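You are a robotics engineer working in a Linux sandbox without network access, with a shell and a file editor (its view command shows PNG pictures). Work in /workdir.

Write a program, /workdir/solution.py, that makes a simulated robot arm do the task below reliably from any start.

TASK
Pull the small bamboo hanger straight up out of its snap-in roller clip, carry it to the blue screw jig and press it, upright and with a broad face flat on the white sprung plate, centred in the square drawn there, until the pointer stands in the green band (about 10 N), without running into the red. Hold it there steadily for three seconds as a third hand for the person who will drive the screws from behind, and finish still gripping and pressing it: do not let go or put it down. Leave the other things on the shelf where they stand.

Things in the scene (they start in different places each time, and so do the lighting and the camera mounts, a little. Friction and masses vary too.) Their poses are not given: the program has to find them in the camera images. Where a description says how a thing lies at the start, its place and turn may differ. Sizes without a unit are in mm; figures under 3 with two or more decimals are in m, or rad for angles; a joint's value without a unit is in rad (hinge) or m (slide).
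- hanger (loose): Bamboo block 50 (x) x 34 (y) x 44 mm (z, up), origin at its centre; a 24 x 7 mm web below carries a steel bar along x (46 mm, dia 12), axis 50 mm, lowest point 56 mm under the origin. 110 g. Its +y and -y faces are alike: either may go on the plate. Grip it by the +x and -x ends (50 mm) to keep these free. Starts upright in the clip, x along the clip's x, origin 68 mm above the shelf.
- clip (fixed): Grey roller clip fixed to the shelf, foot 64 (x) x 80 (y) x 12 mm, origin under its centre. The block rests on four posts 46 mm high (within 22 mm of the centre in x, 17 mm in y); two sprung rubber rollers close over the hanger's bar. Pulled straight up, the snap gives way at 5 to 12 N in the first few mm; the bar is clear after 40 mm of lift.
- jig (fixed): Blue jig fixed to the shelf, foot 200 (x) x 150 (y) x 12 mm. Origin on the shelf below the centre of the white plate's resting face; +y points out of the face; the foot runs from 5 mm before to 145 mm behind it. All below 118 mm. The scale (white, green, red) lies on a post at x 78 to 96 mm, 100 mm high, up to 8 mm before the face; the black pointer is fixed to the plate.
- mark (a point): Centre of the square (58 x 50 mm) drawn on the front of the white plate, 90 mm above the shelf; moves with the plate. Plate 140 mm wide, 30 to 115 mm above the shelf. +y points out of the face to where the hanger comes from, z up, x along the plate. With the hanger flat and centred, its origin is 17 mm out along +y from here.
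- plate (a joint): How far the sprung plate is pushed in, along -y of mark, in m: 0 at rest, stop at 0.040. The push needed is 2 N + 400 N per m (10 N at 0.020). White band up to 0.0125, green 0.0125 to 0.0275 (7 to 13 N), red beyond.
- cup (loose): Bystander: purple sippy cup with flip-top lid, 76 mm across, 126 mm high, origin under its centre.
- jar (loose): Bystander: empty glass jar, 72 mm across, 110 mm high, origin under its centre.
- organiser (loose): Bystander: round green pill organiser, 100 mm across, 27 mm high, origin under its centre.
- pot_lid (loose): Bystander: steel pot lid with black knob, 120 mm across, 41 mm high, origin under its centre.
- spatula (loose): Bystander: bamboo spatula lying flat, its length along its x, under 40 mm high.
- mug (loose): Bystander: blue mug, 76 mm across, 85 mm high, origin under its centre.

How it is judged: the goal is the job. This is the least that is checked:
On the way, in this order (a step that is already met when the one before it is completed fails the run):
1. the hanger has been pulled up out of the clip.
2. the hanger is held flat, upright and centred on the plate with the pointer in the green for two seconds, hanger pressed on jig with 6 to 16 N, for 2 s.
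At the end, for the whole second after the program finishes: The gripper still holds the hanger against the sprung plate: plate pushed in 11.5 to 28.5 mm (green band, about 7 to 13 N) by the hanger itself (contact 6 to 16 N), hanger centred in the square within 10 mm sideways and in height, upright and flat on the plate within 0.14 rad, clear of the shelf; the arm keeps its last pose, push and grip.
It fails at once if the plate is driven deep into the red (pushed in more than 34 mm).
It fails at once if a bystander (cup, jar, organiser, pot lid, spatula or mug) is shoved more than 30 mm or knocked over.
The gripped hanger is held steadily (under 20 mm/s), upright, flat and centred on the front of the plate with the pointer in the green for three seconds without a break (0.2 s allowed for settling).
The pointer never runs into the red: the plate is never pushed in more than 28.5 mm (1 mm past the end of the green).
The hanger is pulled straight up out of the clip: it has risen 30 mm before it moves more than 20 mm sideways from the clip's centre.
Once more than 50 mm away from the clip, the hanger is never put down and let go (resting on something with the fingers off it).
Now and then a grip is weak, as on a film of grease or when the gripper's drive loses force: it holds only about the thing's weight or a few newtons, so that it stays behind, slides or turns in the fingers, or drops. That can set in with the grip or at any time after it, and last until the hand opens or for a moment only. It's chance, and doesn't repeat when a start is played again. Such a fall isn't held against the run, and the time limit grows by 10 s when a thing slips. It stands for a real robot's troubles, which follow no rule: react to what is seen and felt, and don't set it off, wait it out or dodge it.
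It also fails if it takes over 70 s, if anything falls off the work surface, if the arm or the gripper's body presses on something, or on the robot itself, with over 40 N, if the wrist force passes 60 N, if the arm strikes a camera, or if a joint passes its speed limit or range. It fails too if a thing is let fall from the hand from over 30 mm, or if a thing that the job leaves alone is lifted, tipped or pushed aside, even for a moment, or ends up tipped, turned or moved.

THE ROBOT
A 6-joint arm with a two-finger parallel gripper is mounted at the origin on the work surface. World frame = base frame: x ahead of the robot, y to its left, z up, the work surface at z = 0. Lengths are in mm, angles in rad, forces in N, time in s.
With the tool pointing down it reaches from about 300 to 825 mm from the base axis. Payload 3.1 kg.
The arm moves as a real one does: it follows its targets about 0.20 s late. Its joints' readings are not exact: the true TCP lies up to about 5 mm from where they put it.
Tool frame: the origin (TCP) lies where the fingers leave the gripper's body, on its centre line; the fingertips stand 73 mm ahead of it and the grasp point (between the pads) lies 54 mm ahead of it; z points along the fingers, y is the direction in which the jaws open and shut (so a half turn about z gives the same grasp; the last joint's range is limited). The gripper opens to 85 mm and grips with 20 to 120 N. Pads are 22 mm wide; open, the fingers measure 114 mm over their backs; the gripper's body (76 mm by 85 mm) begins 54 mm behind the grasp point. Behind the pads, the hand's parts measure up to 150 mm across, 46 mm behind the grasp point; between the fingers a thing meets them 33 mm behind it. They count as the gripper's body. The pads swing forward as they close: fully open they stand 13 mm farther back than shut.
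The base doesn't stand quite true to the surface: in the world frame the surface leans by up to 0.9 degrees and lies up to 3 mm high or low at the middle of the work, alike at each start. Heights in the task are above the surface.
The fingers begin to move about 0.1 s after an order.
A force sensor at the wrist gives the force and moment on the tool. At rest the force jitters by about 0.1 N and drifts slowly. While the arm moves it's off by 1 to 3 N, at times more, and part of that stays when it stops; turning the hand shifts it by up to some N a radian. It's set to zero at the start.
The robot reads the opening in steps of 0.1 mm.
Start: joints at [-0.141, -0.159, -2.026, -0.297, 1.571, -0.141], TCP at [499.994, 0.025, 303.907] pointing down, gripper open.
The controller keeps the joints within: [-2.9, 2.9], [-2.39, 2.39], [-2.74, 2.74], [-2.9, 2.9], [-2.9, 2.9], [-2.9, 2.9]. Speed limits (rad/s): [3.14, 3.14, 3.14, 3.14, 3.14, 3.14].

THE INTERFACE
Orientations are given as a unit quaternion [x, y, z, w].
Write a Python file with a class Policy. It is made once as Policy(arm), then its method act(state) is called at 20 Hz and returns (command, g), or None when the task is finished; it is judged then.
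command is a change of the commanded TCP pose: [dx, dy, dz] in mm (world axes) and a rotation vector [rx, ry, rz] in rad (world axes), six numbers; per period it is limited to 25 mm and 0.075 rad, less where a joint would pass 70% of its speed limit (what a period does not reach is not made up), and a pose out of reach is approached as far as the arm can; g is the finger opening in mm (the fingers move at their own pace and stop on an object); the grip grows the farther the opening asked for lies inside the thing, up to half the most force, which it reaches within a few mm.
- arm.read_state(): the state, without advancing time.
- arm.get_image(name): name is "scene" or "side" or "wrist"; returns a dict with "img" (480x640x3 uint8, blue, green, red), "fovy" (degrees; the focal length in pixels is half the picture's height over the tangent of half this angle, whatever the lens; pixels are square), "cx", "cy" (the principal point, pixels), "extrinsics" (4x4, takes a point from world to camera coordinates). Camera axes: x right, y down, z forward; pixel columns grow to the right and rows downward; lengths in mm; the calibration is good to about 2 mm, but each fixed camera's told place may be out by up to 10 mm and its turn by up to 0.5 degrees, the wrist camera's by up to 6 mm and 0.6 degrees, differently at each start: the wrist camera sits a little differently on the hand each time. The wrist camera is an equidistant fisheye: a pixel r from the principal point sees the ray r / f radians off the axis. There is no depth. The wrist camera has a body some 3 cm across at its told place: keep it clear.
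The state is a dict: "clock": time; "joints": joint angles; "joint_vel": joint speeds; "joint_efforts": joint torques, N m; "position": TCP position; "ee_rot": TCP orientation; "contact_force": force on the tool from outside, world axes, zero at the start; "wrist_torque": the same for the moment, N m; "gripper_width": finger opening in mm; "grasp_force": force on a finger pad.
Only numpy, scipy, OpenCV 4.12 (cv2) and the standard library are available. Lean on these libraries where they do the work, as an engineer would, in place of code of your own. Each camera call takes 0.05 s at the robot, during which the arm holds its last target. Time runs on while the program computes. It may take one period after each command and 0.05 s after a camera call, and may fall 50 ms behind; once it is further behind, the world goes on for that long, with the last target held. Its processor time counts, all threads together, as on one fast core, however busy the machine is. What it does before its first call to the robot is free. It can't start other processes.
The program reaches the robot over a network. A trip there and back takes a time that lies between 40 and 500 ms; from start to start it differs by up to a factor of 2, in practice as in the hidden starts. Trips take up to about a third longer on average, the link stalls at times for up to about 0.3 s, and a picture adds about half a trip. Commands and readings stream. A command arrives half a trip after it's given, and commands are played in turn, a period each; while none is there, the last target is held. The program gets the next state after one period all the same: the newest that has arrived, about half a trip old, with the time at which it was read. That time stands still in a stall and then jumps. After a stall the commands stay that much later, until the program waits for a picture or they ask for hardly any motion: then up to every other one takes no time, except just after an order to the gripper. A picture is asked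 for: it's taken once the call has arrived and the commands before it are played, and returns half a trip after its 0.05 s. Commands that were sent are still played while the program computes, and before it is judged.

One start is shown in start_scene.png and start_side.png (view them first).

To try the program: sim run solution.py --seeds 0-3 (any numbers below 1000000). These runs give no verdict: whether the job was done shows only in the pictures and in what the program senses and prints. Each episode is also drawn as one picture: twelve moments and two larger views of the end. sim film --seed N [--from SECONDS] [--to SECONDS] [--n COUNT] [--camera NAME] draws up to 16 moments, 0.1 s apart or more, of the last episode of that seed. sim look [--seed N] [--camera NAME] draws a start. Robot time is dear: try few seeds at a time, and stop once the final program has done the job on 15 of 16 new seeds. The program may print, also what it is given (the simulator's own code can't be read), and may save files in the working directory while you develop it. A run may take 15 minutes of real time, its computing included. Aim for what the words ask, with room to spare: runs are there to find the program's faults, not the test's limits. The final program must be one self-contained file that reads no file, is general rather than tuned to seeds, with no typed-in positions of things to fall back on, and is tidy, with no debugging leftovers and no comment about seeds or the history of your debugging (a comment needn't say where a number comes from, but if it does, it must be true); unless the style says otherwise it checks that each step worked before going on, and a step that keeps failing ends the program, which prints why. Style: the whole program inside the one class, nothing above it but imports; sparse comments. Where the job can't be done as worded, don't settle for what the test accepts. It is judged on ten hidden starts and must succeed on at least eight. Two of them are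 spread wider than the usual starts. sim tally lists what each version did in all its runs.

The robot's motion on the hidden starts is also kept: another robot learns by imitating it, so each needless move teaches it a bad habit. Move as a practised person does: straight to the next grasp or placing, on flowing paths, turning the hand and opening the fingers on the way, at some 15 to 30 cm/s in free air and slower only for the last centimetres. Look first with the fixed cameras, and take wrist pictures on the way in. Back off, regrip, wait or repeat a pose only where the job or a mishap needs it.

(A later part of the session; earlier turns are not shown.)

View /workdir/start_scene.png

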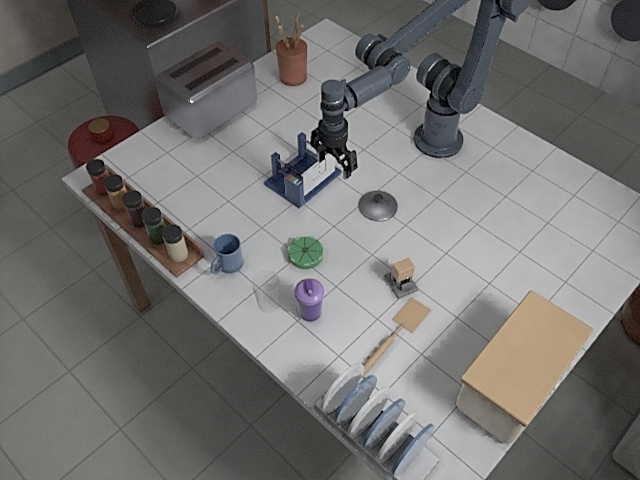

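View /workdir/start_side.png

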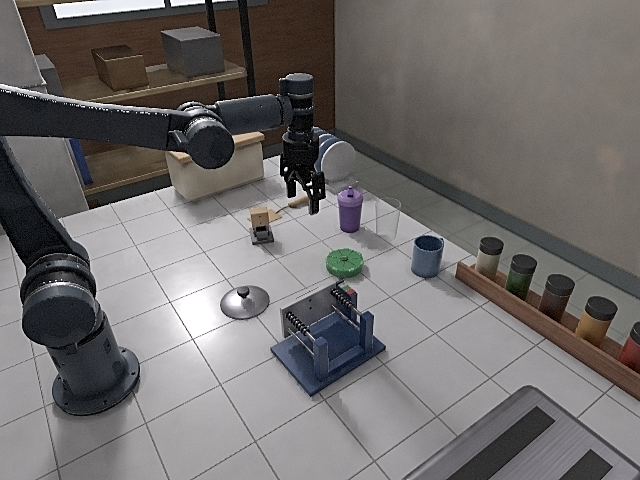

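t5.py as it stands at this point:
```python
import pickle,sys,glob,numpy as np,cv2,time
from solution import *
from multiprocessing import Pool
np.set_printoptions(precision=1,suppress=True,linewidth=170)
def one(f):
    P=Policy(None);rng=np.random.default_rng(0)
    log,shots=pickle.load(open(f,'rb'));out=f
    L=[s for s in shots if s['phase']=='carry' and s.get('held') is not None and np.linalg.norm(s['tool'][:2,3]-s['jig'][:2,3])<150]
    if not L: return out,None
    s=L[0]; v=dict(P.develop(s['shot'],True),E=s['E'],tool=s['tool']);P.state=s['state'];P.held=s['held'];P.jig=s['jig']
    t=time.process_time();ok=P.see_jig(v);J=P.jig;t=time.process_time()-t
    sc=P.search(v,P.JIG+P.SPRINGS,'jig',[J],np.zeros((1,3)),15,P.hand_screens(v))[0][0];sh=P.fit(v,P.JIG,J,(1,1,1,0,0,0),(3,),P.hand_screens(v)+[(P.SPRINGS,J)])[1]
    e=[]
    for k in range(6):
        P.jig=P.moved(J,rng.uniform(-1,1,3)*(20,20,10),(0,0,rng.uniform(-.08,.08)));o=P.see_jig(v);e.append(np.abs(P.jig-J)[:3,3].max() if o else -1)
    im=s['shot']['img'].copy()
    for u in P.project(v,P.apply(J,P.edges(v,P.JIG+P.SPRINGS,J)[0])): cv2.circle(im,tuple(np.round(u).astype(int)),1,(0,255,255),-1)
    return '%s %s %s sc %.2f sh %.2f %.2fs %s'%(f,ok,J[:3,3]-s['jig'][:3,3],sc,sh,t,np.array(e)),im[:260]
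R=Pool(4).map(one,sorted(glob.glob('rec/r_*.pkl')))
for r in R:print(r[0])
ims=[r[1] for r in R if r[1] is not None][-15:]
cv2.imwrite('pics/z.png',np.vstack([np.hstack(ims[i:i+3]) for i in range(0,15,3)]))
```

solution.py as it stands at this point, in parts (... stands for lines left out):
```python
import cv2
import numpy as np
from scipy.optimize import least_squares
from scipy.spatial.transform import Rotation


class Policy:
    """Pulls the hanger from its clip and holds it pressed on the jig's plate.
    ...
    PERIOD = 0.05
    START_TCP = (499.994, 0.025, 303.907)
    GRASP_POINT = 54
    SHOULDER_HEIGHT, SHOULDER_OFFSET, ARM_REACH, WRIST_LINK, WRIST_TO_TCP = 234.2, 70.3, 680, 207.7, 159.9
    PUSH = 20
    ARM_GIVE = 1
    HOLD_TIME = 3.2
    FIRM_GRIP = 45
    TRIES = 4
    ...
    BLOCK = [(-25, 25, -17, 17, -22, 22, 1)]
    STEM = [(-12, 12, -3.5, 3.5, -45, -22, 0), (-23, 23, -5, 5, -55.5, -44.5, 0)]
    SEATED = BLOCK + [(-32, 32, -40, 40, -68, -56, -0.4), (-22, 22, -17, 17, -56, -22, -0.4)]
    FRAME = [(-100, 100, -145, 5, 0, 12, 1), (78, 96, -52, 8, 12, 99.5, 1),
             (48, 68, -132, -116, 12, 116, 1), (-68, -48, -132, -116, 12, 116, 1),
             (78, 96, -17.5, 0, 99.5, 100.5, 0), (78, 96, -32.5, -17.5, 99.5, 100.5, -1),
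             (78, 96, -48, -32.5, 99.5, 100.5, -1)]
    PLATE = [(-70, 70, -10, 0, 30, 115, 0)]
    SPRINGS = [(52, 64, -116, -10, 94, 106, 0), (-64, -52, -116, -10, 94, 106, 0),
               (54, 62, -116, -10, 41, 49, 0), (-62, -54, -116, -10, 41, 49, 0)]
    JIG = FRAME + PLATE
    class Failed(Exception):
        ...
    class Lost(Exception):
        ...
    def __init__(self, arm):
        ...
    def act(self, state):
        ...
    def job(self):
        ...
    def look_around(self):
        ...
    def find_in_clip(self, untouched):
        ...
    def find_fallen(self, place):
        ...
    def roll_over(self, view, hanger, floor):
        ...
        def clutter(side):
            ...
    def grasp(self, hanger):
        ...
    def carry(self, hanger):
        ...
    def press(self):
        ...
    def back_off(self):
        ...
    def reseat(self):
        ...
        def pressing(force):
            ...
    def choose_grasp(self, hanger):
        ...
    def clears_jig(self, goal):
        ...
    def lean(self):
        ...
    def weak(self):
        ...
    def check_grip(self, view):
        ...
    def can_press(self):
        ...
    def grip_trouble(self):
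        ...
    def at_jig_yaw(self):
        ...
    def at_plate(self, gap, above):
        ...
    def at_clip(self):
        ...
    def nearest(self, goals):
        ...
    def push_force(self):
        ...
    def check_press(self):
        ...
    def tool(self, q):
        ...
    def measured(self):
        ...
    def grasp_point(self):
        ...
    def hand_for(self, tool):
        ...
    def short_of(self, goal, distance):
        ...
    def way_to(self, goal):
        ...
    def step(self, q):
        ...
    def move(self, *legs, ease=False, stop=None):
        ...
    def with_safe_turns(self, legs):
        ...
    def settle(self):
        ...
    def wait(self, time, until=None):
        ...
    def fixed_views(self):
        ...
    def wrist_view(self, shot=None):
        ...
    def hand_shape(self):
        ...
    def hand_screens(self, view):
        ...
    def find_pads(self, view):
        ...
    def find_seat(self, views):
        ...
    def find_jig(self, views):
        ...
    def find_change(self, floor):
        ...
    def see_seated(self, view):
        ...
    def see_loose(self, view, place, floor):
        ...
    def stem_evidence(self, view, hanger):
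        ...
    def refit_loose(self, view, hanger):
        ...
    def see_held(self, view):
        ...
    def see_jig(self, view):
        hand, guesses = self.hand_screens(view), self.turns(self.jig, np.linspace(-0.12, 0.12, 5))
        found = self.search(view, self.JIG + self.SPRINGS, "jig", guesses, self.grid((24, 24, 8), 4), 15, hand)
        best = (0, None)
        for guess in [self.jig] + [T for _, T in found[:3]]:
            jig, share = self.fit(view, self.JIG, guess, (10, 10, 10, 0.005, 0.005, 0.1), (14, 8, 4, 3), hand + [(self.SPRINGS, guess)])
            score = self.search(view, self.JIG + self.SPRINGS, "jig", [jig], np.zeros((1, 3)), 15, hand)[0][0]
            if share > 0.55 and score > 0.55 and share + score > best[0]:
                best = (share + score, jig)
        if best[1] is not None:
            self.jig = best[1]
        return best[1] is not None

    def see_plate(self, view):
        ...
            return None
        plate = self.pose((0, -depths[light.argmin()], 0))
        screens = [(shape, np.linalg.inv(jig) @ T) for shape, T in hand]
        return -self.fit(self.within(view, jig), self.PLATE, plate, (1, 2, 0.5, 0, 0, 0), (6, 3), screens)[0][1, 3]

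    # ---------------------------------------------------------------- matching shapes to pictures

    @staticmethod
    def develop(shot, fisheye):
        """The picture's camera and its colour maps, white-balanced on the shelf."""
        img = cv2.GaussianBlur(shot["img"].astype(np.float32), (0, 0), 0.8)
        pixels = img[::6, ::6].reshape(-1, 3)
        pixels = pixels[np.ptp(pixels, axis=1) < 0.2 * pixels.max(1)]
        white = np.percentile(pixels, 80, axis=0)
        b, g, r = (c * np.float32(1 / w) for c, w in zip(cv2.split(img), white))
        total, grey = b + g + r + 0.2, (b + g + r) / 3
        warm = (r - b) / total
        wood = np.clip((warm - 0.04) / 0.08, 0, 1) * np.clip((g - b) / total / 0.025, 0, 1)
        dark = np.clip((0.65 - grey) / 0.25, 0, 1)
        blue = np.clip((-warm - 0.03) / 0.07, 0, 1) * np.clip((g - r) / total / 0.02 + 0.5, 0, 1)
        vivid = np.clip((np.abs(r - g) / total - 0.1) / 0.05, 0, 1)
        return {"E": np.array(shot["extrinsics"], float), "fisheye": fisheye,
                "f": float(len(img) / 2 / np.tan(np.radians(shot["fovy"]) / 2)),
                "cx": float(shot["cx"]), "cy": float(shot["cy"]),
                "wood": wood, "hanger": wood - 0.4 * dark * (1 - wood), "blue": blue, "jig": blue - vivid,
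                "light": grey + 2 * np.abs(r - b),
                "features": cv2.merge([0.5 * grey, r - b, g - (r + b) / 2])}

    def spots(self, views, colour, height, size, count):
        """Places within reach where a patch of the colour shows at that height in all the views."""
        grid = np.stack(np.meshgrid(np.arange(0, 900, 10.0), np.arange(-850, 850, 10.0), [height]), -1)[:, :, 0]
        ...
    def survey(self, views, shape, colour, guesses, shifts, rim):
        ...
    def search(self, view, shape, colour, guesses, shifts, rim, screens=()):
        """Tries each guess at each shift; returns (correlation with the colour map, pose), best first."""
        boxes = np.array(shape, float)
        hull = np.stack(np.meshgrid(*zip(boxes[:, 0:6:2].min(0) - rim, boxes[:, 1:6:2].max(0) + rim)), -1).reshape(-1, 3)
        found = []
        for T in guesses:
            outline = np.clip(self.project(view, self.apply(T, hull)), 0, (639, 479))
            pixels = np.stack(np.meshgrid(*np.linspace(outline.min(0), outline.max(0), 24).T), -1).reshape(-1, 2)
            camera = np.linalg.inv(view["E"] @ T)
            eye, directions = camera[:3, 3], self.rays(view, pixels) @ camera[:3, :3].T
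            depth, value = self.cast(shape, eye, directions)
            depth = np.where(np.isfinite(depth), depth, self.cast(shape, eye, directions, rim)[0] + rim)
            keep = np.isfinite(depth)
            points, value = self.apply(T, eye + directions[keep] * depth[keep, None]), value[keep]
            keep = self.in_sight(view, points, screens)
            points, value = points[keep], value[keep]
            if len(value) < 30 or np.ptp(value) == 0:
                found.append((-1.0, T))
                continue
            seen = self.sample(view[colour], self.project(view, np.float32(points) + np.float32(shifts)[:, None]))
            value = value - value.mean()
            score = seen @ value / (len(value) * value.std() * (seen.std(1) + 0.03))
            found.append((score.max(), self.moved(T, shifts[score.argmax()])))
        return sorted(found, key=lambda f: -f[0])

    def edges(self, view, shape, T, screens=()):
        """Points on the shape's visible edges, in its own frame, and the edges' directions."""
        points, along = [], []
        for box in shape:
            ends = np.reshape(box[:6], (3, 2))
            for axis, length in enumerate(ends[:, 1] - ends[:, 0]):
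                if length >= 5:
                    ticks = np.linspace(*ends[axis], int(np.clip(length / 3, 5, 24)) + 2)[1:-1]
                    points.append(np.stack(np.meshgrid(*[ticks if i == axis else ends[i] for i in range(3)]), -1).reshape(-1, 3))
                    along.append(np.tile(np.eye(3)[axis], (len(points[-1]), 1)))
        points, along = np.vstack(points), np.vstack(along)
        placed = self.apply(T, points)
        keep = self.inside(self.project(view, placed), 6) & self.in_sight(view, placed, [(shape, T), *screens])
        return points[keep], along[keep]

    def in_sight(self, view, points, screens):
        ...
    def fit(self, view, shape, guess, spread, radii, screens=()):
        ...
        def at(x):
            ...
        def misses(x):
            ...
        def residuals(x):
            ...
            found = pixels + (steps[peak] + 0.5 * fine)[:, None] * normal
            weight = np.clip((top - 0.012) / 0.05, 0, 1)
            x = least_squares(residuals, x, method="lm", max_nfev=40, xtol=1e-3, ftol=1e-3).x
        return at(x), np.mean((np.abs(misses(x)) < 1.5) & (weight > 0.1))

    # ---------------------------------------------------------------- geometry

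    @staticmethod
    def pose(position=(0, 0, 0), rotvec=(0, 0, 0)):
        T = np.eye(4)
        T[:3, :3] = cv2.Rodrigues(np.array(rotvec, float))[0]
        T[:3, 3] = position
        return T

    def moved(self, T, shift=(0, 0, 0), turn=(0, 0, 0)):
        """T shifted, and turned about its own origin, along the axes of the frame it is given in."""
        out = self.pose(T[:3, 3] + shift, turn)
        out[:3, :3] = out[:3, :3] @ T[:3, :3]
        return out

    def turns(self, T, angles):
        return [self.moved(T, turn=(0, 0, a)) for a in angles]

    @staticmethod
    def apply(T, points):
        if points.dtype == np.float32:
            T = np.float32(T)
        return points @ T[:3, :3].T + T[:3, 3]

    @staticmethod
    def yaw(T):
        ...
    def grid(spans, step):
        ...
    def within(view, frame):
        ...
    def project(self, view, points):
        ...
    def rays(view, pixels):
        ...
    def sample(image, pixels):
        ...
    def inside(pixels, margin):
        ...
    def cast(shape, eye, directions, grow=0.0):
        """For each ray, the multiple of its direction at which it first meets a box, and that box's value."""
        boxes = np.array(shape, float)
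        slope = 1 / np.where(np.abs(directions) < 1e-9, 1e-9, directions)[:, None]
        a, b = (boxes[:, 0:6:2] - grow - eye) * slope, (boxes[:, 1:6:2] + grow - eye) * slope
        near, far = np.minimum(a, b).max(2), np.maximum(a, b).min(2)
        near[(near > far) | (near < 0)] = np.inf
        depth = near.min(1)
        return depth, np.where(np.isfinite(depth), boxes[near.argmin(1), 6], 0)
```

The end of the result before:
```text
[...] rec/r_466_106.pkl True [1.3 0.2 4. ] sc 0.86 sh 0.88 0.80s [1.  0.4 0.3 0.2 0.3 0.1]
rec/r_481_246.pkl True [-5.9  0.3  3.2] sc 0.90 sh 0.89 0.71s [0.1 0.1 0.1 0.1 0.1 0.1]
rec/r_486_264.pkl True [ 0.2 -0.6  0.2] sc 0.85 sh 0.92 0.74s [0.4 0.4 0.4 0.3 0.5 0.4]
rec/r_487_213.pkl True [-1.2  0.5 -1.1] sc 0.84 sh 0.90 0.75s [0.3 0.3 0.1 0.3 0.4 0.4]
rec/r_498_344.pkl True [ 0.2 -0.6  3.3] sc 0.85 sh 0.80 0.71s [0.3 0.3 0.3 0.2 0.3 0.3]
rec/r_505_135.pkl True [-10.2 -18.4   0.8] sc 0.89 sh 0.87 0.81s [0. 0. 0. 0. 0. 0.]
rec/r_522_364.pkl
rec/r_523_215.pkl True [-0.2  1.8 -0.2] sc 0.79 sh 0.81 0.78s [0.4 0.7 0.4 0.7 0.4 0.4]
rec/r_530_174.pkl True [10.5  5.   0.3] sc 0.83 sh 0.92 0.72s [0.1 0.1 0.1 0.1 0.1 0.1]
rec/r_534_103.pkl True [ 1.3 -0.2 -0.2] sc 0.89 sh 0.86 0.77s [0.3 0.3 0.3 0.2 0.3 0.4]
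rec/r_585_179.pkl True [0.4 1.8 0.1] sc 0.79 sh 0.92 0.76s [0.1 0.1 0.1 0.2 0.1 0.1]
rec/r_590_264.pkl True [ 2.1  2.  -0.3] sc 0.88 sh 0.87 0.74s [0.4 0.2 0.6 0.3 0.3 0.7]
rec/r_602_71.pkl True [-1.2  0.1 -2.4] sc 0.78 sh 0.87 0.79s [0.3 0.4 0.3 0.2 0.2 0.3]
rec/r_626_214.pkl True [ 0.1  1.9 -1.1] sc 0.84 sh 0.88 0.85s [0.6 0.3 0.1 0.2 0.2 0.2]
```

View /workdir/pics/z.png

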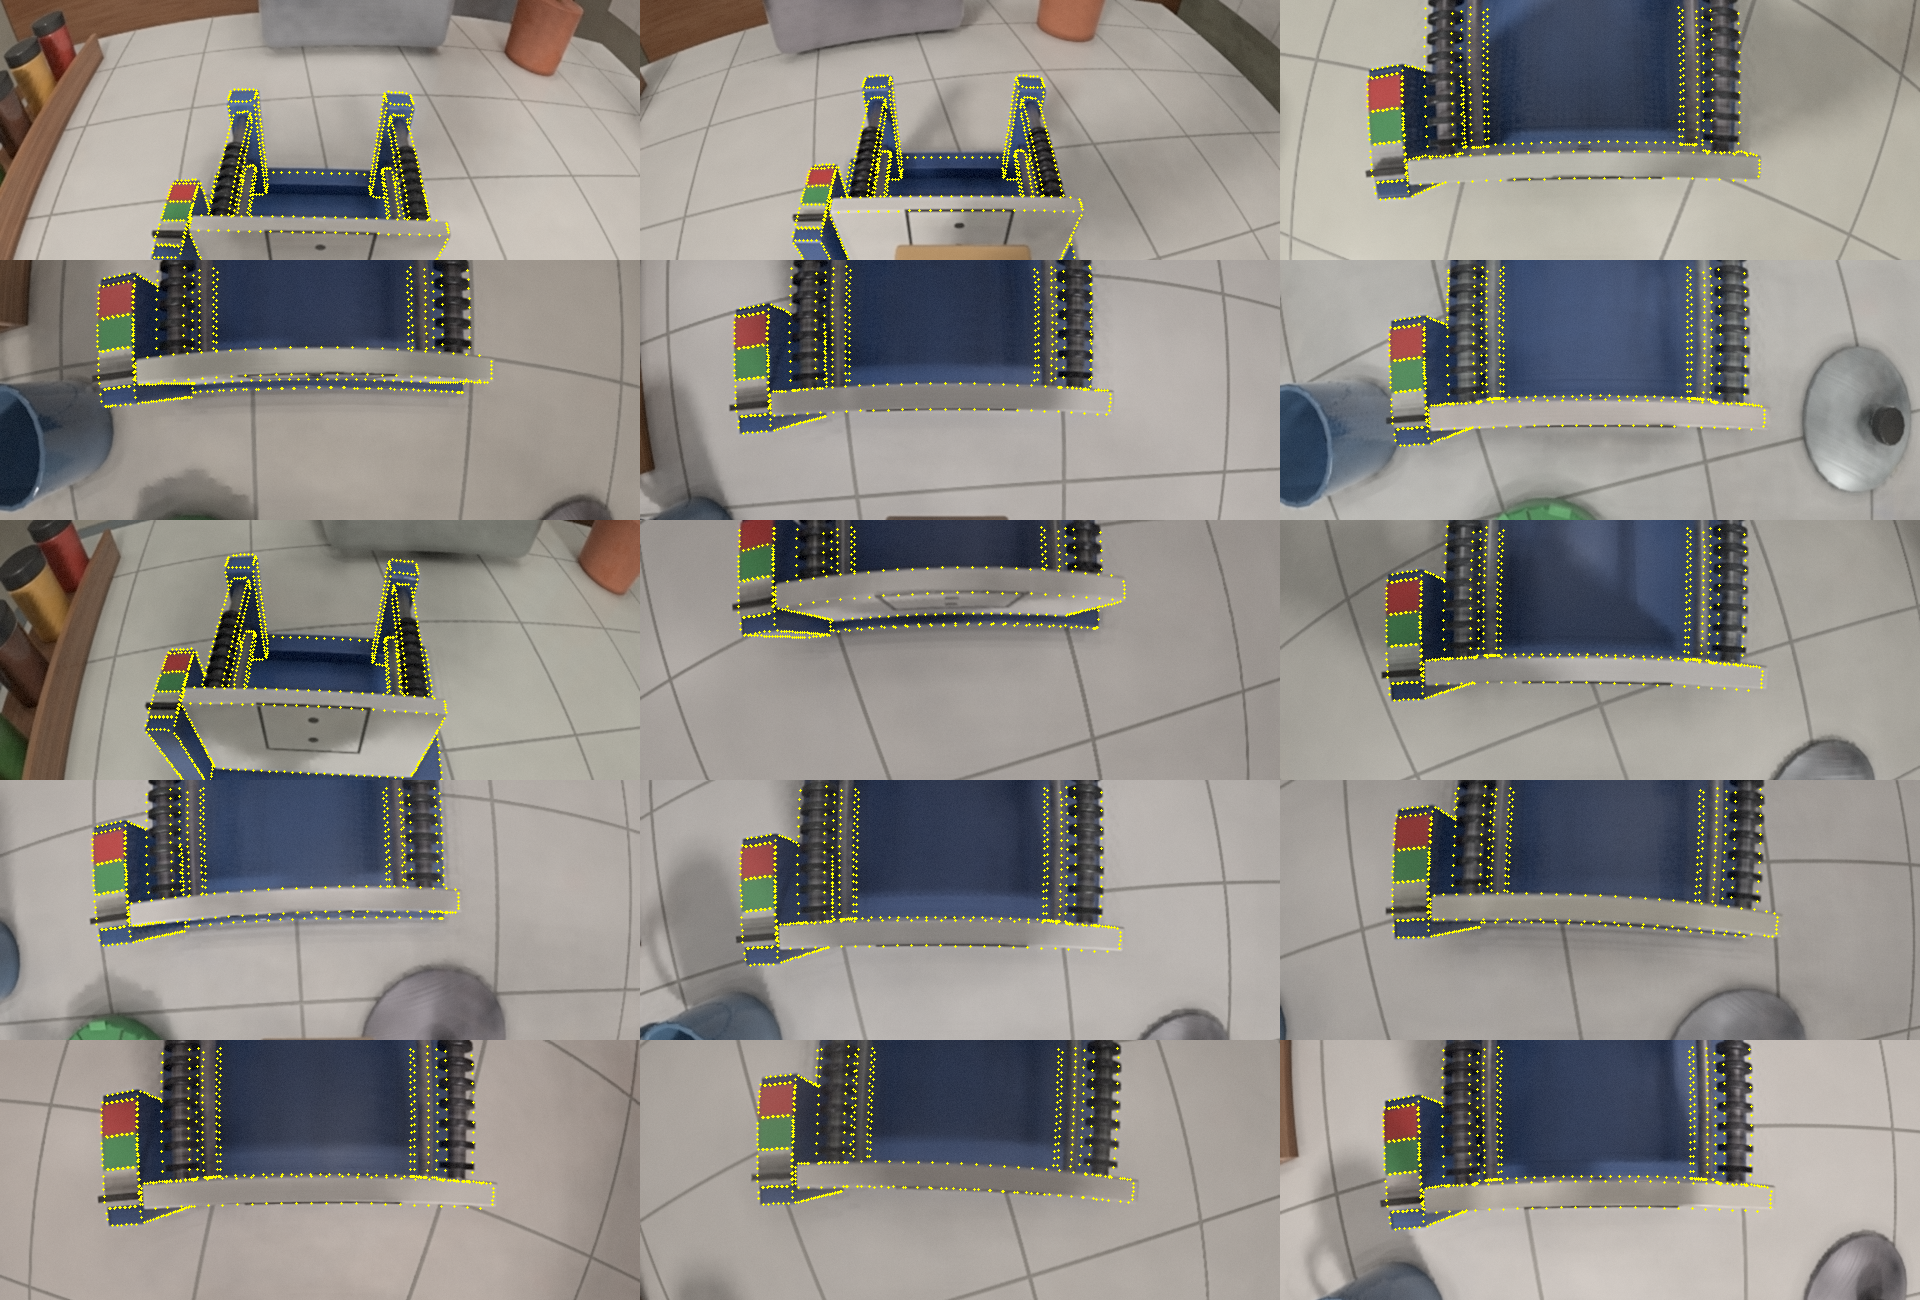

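```bash
cd /workdir; python3 - <<'E'
s=open('solution.py').read()
def rep(a,b,n=1):
    global s
    assert s.count(a)>=1,a
    s=s.replace(a,b)
def between(a,b,new):
    global s
    i=s.index(a);j=s.index(b,i);s=s[:i]+new+s[j:]
rep('for guess in [self.jig] + [T for _, T in found[:3]]:','for guess in [T for _, T in found[:3]] + [self.jig]:')
rep('''                best = (share + score, jig)
''','''                best = (share + score, jig)
            if best[0] > 1.55:
                break
''')
between('    def edges','        placed = self.apply','''    @staticmethod
    @cache
    def edge_points(shape):
        points, along = [], []
        for box in shape:
            ends = np.reshape(box[:6], (3, 2))
            for axis, length in enumerate(ends[:, 1] - ends[:, 0]):
                if length >= 5:
                    lines = list(ends)
                    lines[axis] = np.linspace(*ends[axis], int(np.clip(length / 3, 5, 24)) + 2)[1:-1]
                    points += list(product(*lines))
                    along += [np.eye(3)[axis]] * (len(points) - len(along))
        return np.array(points), np.array(along)

    def edges(self, view, shape, T, screens):
        """Points on the shape's visible edges, in its own frame, and the edges' directions."""
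        points, along = self.edge_points(tuple(shape))
''')
rep('import cv2\n','from functools import cache\nfrom itertools import product\n\nimport cv2\n')
rep('''        slope = 1 / np.where(np.abs(directions) < 1e-9, 1e-9, directions)[:, None]
        a, b = (boxes[:, 0:6:2] - grow - eye) * slope, (boxes[:, 1:6:2] + grow - eye) * slope
        near, far = np.minimum(a, b).max(2), np.maximum(a, b).min(2)
        near[(near > far) | (near < 0)] = np.inf
        depth = near.min(1)
        return depth, np.where(np.isfinite(depth), boxes[near.argmin(1), 6], 0)''','''        slope = 1 / np.where(np.abs(directions) < 1e-9, 1e-9, directions).T.copy()[:, None]
        a, b = ((walls - eye).T.copy()[..., None] * slope for walls in (boxes[:, 0:6:2] - grow, boxes[:, 1:6:2] + grow))
        near, far = np.minimum(a, b).max(0), np.maximum(a, b).min(0)
        near[(near > far) | (near < 0)] = np.inf
        depth = near.min(0)
        return depth, np.where(np.isfinite(depth), boxes[near.argmin(0), 6], 0)''')
rep('''np.stack(np.meshgrid(*zip(boxes[:, 0:6:2].min(0) - rim, boxes[:, 1:6:2].max(0) + rim)), -1).reshape(-1, 3)''','''np.array(list(product(*zip(boxes[:, 0:6:2].min(0) - rim, boxes[:, 1:6:2].max(0) + rim))))''')
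open('solution.py','w').write(s)
E
sed -i 's/P.edges(v,P.JIG+P.SPRINGS,J)/P.edges(v,P.JIG+P.SPRINGS,J,())/' t5.py; OMP_NUM_THREADS=1 python3 t5.py
cat > t6.py <<'E'
import pickle,sys,glob,numpy as np,cv2,time
from solution import *
from multiprocessing import Pool
np.set_printoptions(precision=1,suppress=True,linewidth=190)
B=Policy.BLOCK
S2=B+[(-32,32,-40,40,-68,-56,-0.4),(-22,22,-17,17,-56,-22,-0.4),(-16,16,-30,30,-56,-30,-0.4)]
def one(f):
    P=Policy(None)
    log,shots=pickle.load(open(f,'rb'))
    V=[P.develop(s['shot'],False) for s in shots[:2]]
    H=[o for o in shots[3]['ov']][0][2]; J=shots[-1].get('jig')
    r=[]
    for shape,col,span,step,rim,vs in ((P.SEATED,'hanger',16,4,10,V),(P.SEATED,'hanger',12,2,6,V),(S2,'hanger',12,2,10,V),(P.SEATED,'hanger',16,2,10,V[:1]),(P.SEATED,'hanger',16,2,10,V[1:]),(S2,'hanger',15,3,6,V)):
        g=[T for spot in P.spots(V,'wood',68,50,2) for T in P.turns(P.pose(spot),np.arange(0,np.pi,np.pi/12))]
        sc,T=P.survey(vs,shape,col,g,P.grid((span,span,0),step),rim)
        r+=[(np.degrees(P.yaw(T)-P.yaw(H))+90)%180-90]
    sh,T=P.find_seat(V);sj,Jc=P.find_jig(V)
    return '%s %s  H %.2f %s J %.2f %s %.0f nspots %d'%(f,np.array(r),sh,(T-H)[:2,3],sj,(Jc-J)[:2,3],np.degrees(P.yaw(Jc)-P.yaw(J)),len(P.spots(V,'wood',68,50,5)))
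for r in Pool(4).map(one,sorted(glob.glob('rec/r_*.pkl'))):print(r)
E
OMP_NUM_THREADS=1 python3 t6.py
```

```text
rec/r_378_240.pkl True [ 4.8 -0.2  5.2] sc 0.77 sh 0.83 0.44s [0.6 1.1 0.9 1.  0.9 0.8]
rec/r_436_298.pkl True [-0.4  9.7  7.7] sc 0.83 sh 0.81 0.35s [0.2 0.7 0.3 0.3 0.3 0.4]
rec/r_438_298.pkl True [ -0.6   0.4 -15.2] sc 0.75 sh 0.82 0.40s [0.6 0.1 0.5 0.1 0.4 0.1]
rec/r_441_281.pkl
rec/r_455_153.pkl True [-0.1 -2.5  6.9] sc 0.81 sh 0.78 0.31s [0.1 0.1 0.2 0.1 0.1 0.1]
rec/r_464_207.pkl True [-1.9 -3.6 -2. ] sc 0.84 sh 0.75 0.31s [0.3 0.3 0.3 0.3 0.3 0.3]
rec/r_466_106.pkl True [1.3 0.2 4. ] sc 0.86 sh 0.88 0.44s [1.  0.4 0.3 0.2 0.3 0.3]
rec/r_481_246.pkl True [-5.9  0.3  3.1] sc 0.90 sh 0.89 0.32s [0.1 0.1 0.1 0.1 0.1 0.1]
rec/r_486_264.pkl True [ 0.2 -0.6  0.2] sc 0.85 sh 0.91 0.34s [0.5 0.4 0.3 0.3 0.5 0.4]
rec/r_487_213.pkl True [-0.9  0.4 -1.4] sc 0.83 sh 0.88 0.34s [0.3 0.2 0.5 0.4 0.4 0.3]
rec/r_498_344.pkl True [ 0.2 -0.5  3.1] sc 0.84 sh 0.80 0.32s [0.2 0.2 0.2 0.3 0.2 0.2]
rec/r_505_135.pkl True [-10.2 -18.4   0.8] sc 0.89 sh 0.87 0.38s [0.1 0.  0.  0.  0.1 0. ]
rec/r_522_364.pkl
rec/r_523_215.pkl True [-0.4  1.6 -0.2] sc 0.80 sh 0.81 0.37s [0.5 0.7 0.8 0.8 0.5 0.5]
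rec/r_530_174.pkl True [10.5  5.   0.3] sc 0.83 sh 0.92 0.33s [0.1 0.  0.1 0.  0.1 0.1]
rec/r_534_103.pkl True [ 1.3 -0.2 -0.1] sc 0.89 sh 0.86 0.36s [0.3 0.4 0.2 0.2 0.2 0.4]
rec/r_585_179.pkl True [0.4 1.8 0.1] sc 0.79 sh 0.92 0.32s [0.1 0.1 0.1 0.1 0.1 0.3]
rec/r_590_264.pkl True [ 2.1  2.  -0.4] sc 0.88 sh 0.87 0.35s [0.5 0.2 0.2 0.3 0.3 0.4]
rec/r_602_71.pkl True [-1.2  0.1 -2.4] sc 0.78 sh 0.87 0.36s [0.3 0.2 0.2 0.2 0.2 0.1]
rec/r_626_214.pkl True [ 0.1  1.9 -1.1] sc 0.84 sh 0.88 0.36s [0.6 0.2 0.1 0.2 0.4 0.2]
rec/r_378_240.pkl [ 15.4   0.4  15.4  15.4 -44.6   0.4]  H 0.77 [5.8 3. ] J 0.82 [-0.2  5.5] 2 nspots 4
rec/r_436_298.pkl [88.9 13.9 13.9 13.9 13.9 13.9]  H 0.77 [-4.1 -8. ] J 0.87 [-4.2 10.7] 1 nspots 5
rec/r_438_298.pkl [ 2.1 17.1  2.1  2.1 17.1 17.1]  H 0.62 [3.7 0.5] J 0.82 [ 3.3 -0.8] -0 nspots 5
rec/r_441_281.pkl [  1.4   1.4   1.4  16.4 -13.6   1.4]  H 0.80 [-0.2  0.9] J 0.81 [-4.5  2.8] -0 nspots 2
rec/r_455_153.pkl [ -6.  -6.  -6. -21.  -6.  -6.]  H 0.73 [ 6.5 15.3] J 0.78 [ 3.2 16.8] -0 nspots 2
rec/r_464_207.pkl [-15.3 -15.3 -15.3 -15.3  89.7 -15.3]  H 0.76 [2.  0.6] J 0.80 [-1.3 -1.2] 3 nspots 2
rec/r_466_106.pkl [-21.5  -6.5 -21.5  23.5 -21.5  -6.5]  H 0.75 [3.4 9. ] J 0.81 [-3.7  2.2] 1 nspots 4
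rec/r_481_246.pkl [ 9.4  9.4  9.4  9.4 24.4  9.4]  H 0.78 [ 4.6 -6.5] J 0.81 [ 4.5 -1.1] -0 nspots 3
rec/r_486_264.pkl [15.1  0.1 15.1 15.1 30.1  0.1]  H 0.77 [  2.4 -10.6] J 0.81 [ 2.1 -3.7] -1 nspots 3
rec/r_487_213.pkl [-17.9  -2.9  -2.9  -2.9  57.1  -2.9]  H 0.81 [8.7 4.5] J 0.80 [3.2 4. ] 1 nspots 3
rec/r_498_344.pkl [  3.5   3.5   3.5   3.5  33.5 -11.5]  H 0.79 [-6.9  4.6] J 0.81 [-10.2   9.4] 3 nspots 2
rec/r_505_135.pkl [-1.4 -1.4 -1.4 -1.4 -1.4 -1.4]  H 0.81 [ 9.5 13.9] J 0.82 [ 9.  16.9] -0 nspots 3
rec/r_522_364.pkl [ 7.4 -7.6  7.4  7.4 -7.6 -7.6]  H 0.80 [-3.   1.3] J 0.63 [-2.8  3.8] 2 nspots 2
rec/r_523_215.pkl [19.1 19.1 19.1 19.1 19.1 19.1]  H 0.76 [-0.4 10.7] J 0.78 [-1.7  4.3] -2 nspots 3
rec/r_530_174.pkl [ -0.7  -0.7 -15.7 -15.7  -0.7  -0.7]  H 0.80 [-6.7 -0.2] J 0.79 [-10.2  -5.8] 1 nspots 2
rec/r_534_103.pkl [28.3 13.3 13.3 -1.7 13.3 13.3]  H 0.80 [ 2.3 -5. ] J 0.78 [-0.9 -4.5] -1 nspots 3
rec/r_585_179.pkl [10.7 10.7 10.7 10.7 -4.3 10.7]  H 0.78 [  7.5 -12. ] J 0.75 [ 3.4 -8.6] 3 nspots 4
rec/r_590_264.pkl [ 8.1  8.1  8.1  8.1 53.1  8.1]  H 0.79 [10.   6.9] J 0.81 [9. 2.] 1 nspots 3
rec/r_602_71.pkl [26. 11. 26. 11. 26. 11.]  H 0.68 [ 1.2 10.5] J 0.78 [1.2 7.1] -2 nspots 3
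rec/r_626_214.pkl [-18.  -3. -18. -18. -78.  -3.]  H 0.74 [-7.4  2.1] J 0.75 [-8.1  3.6] 2 nspots 3
```

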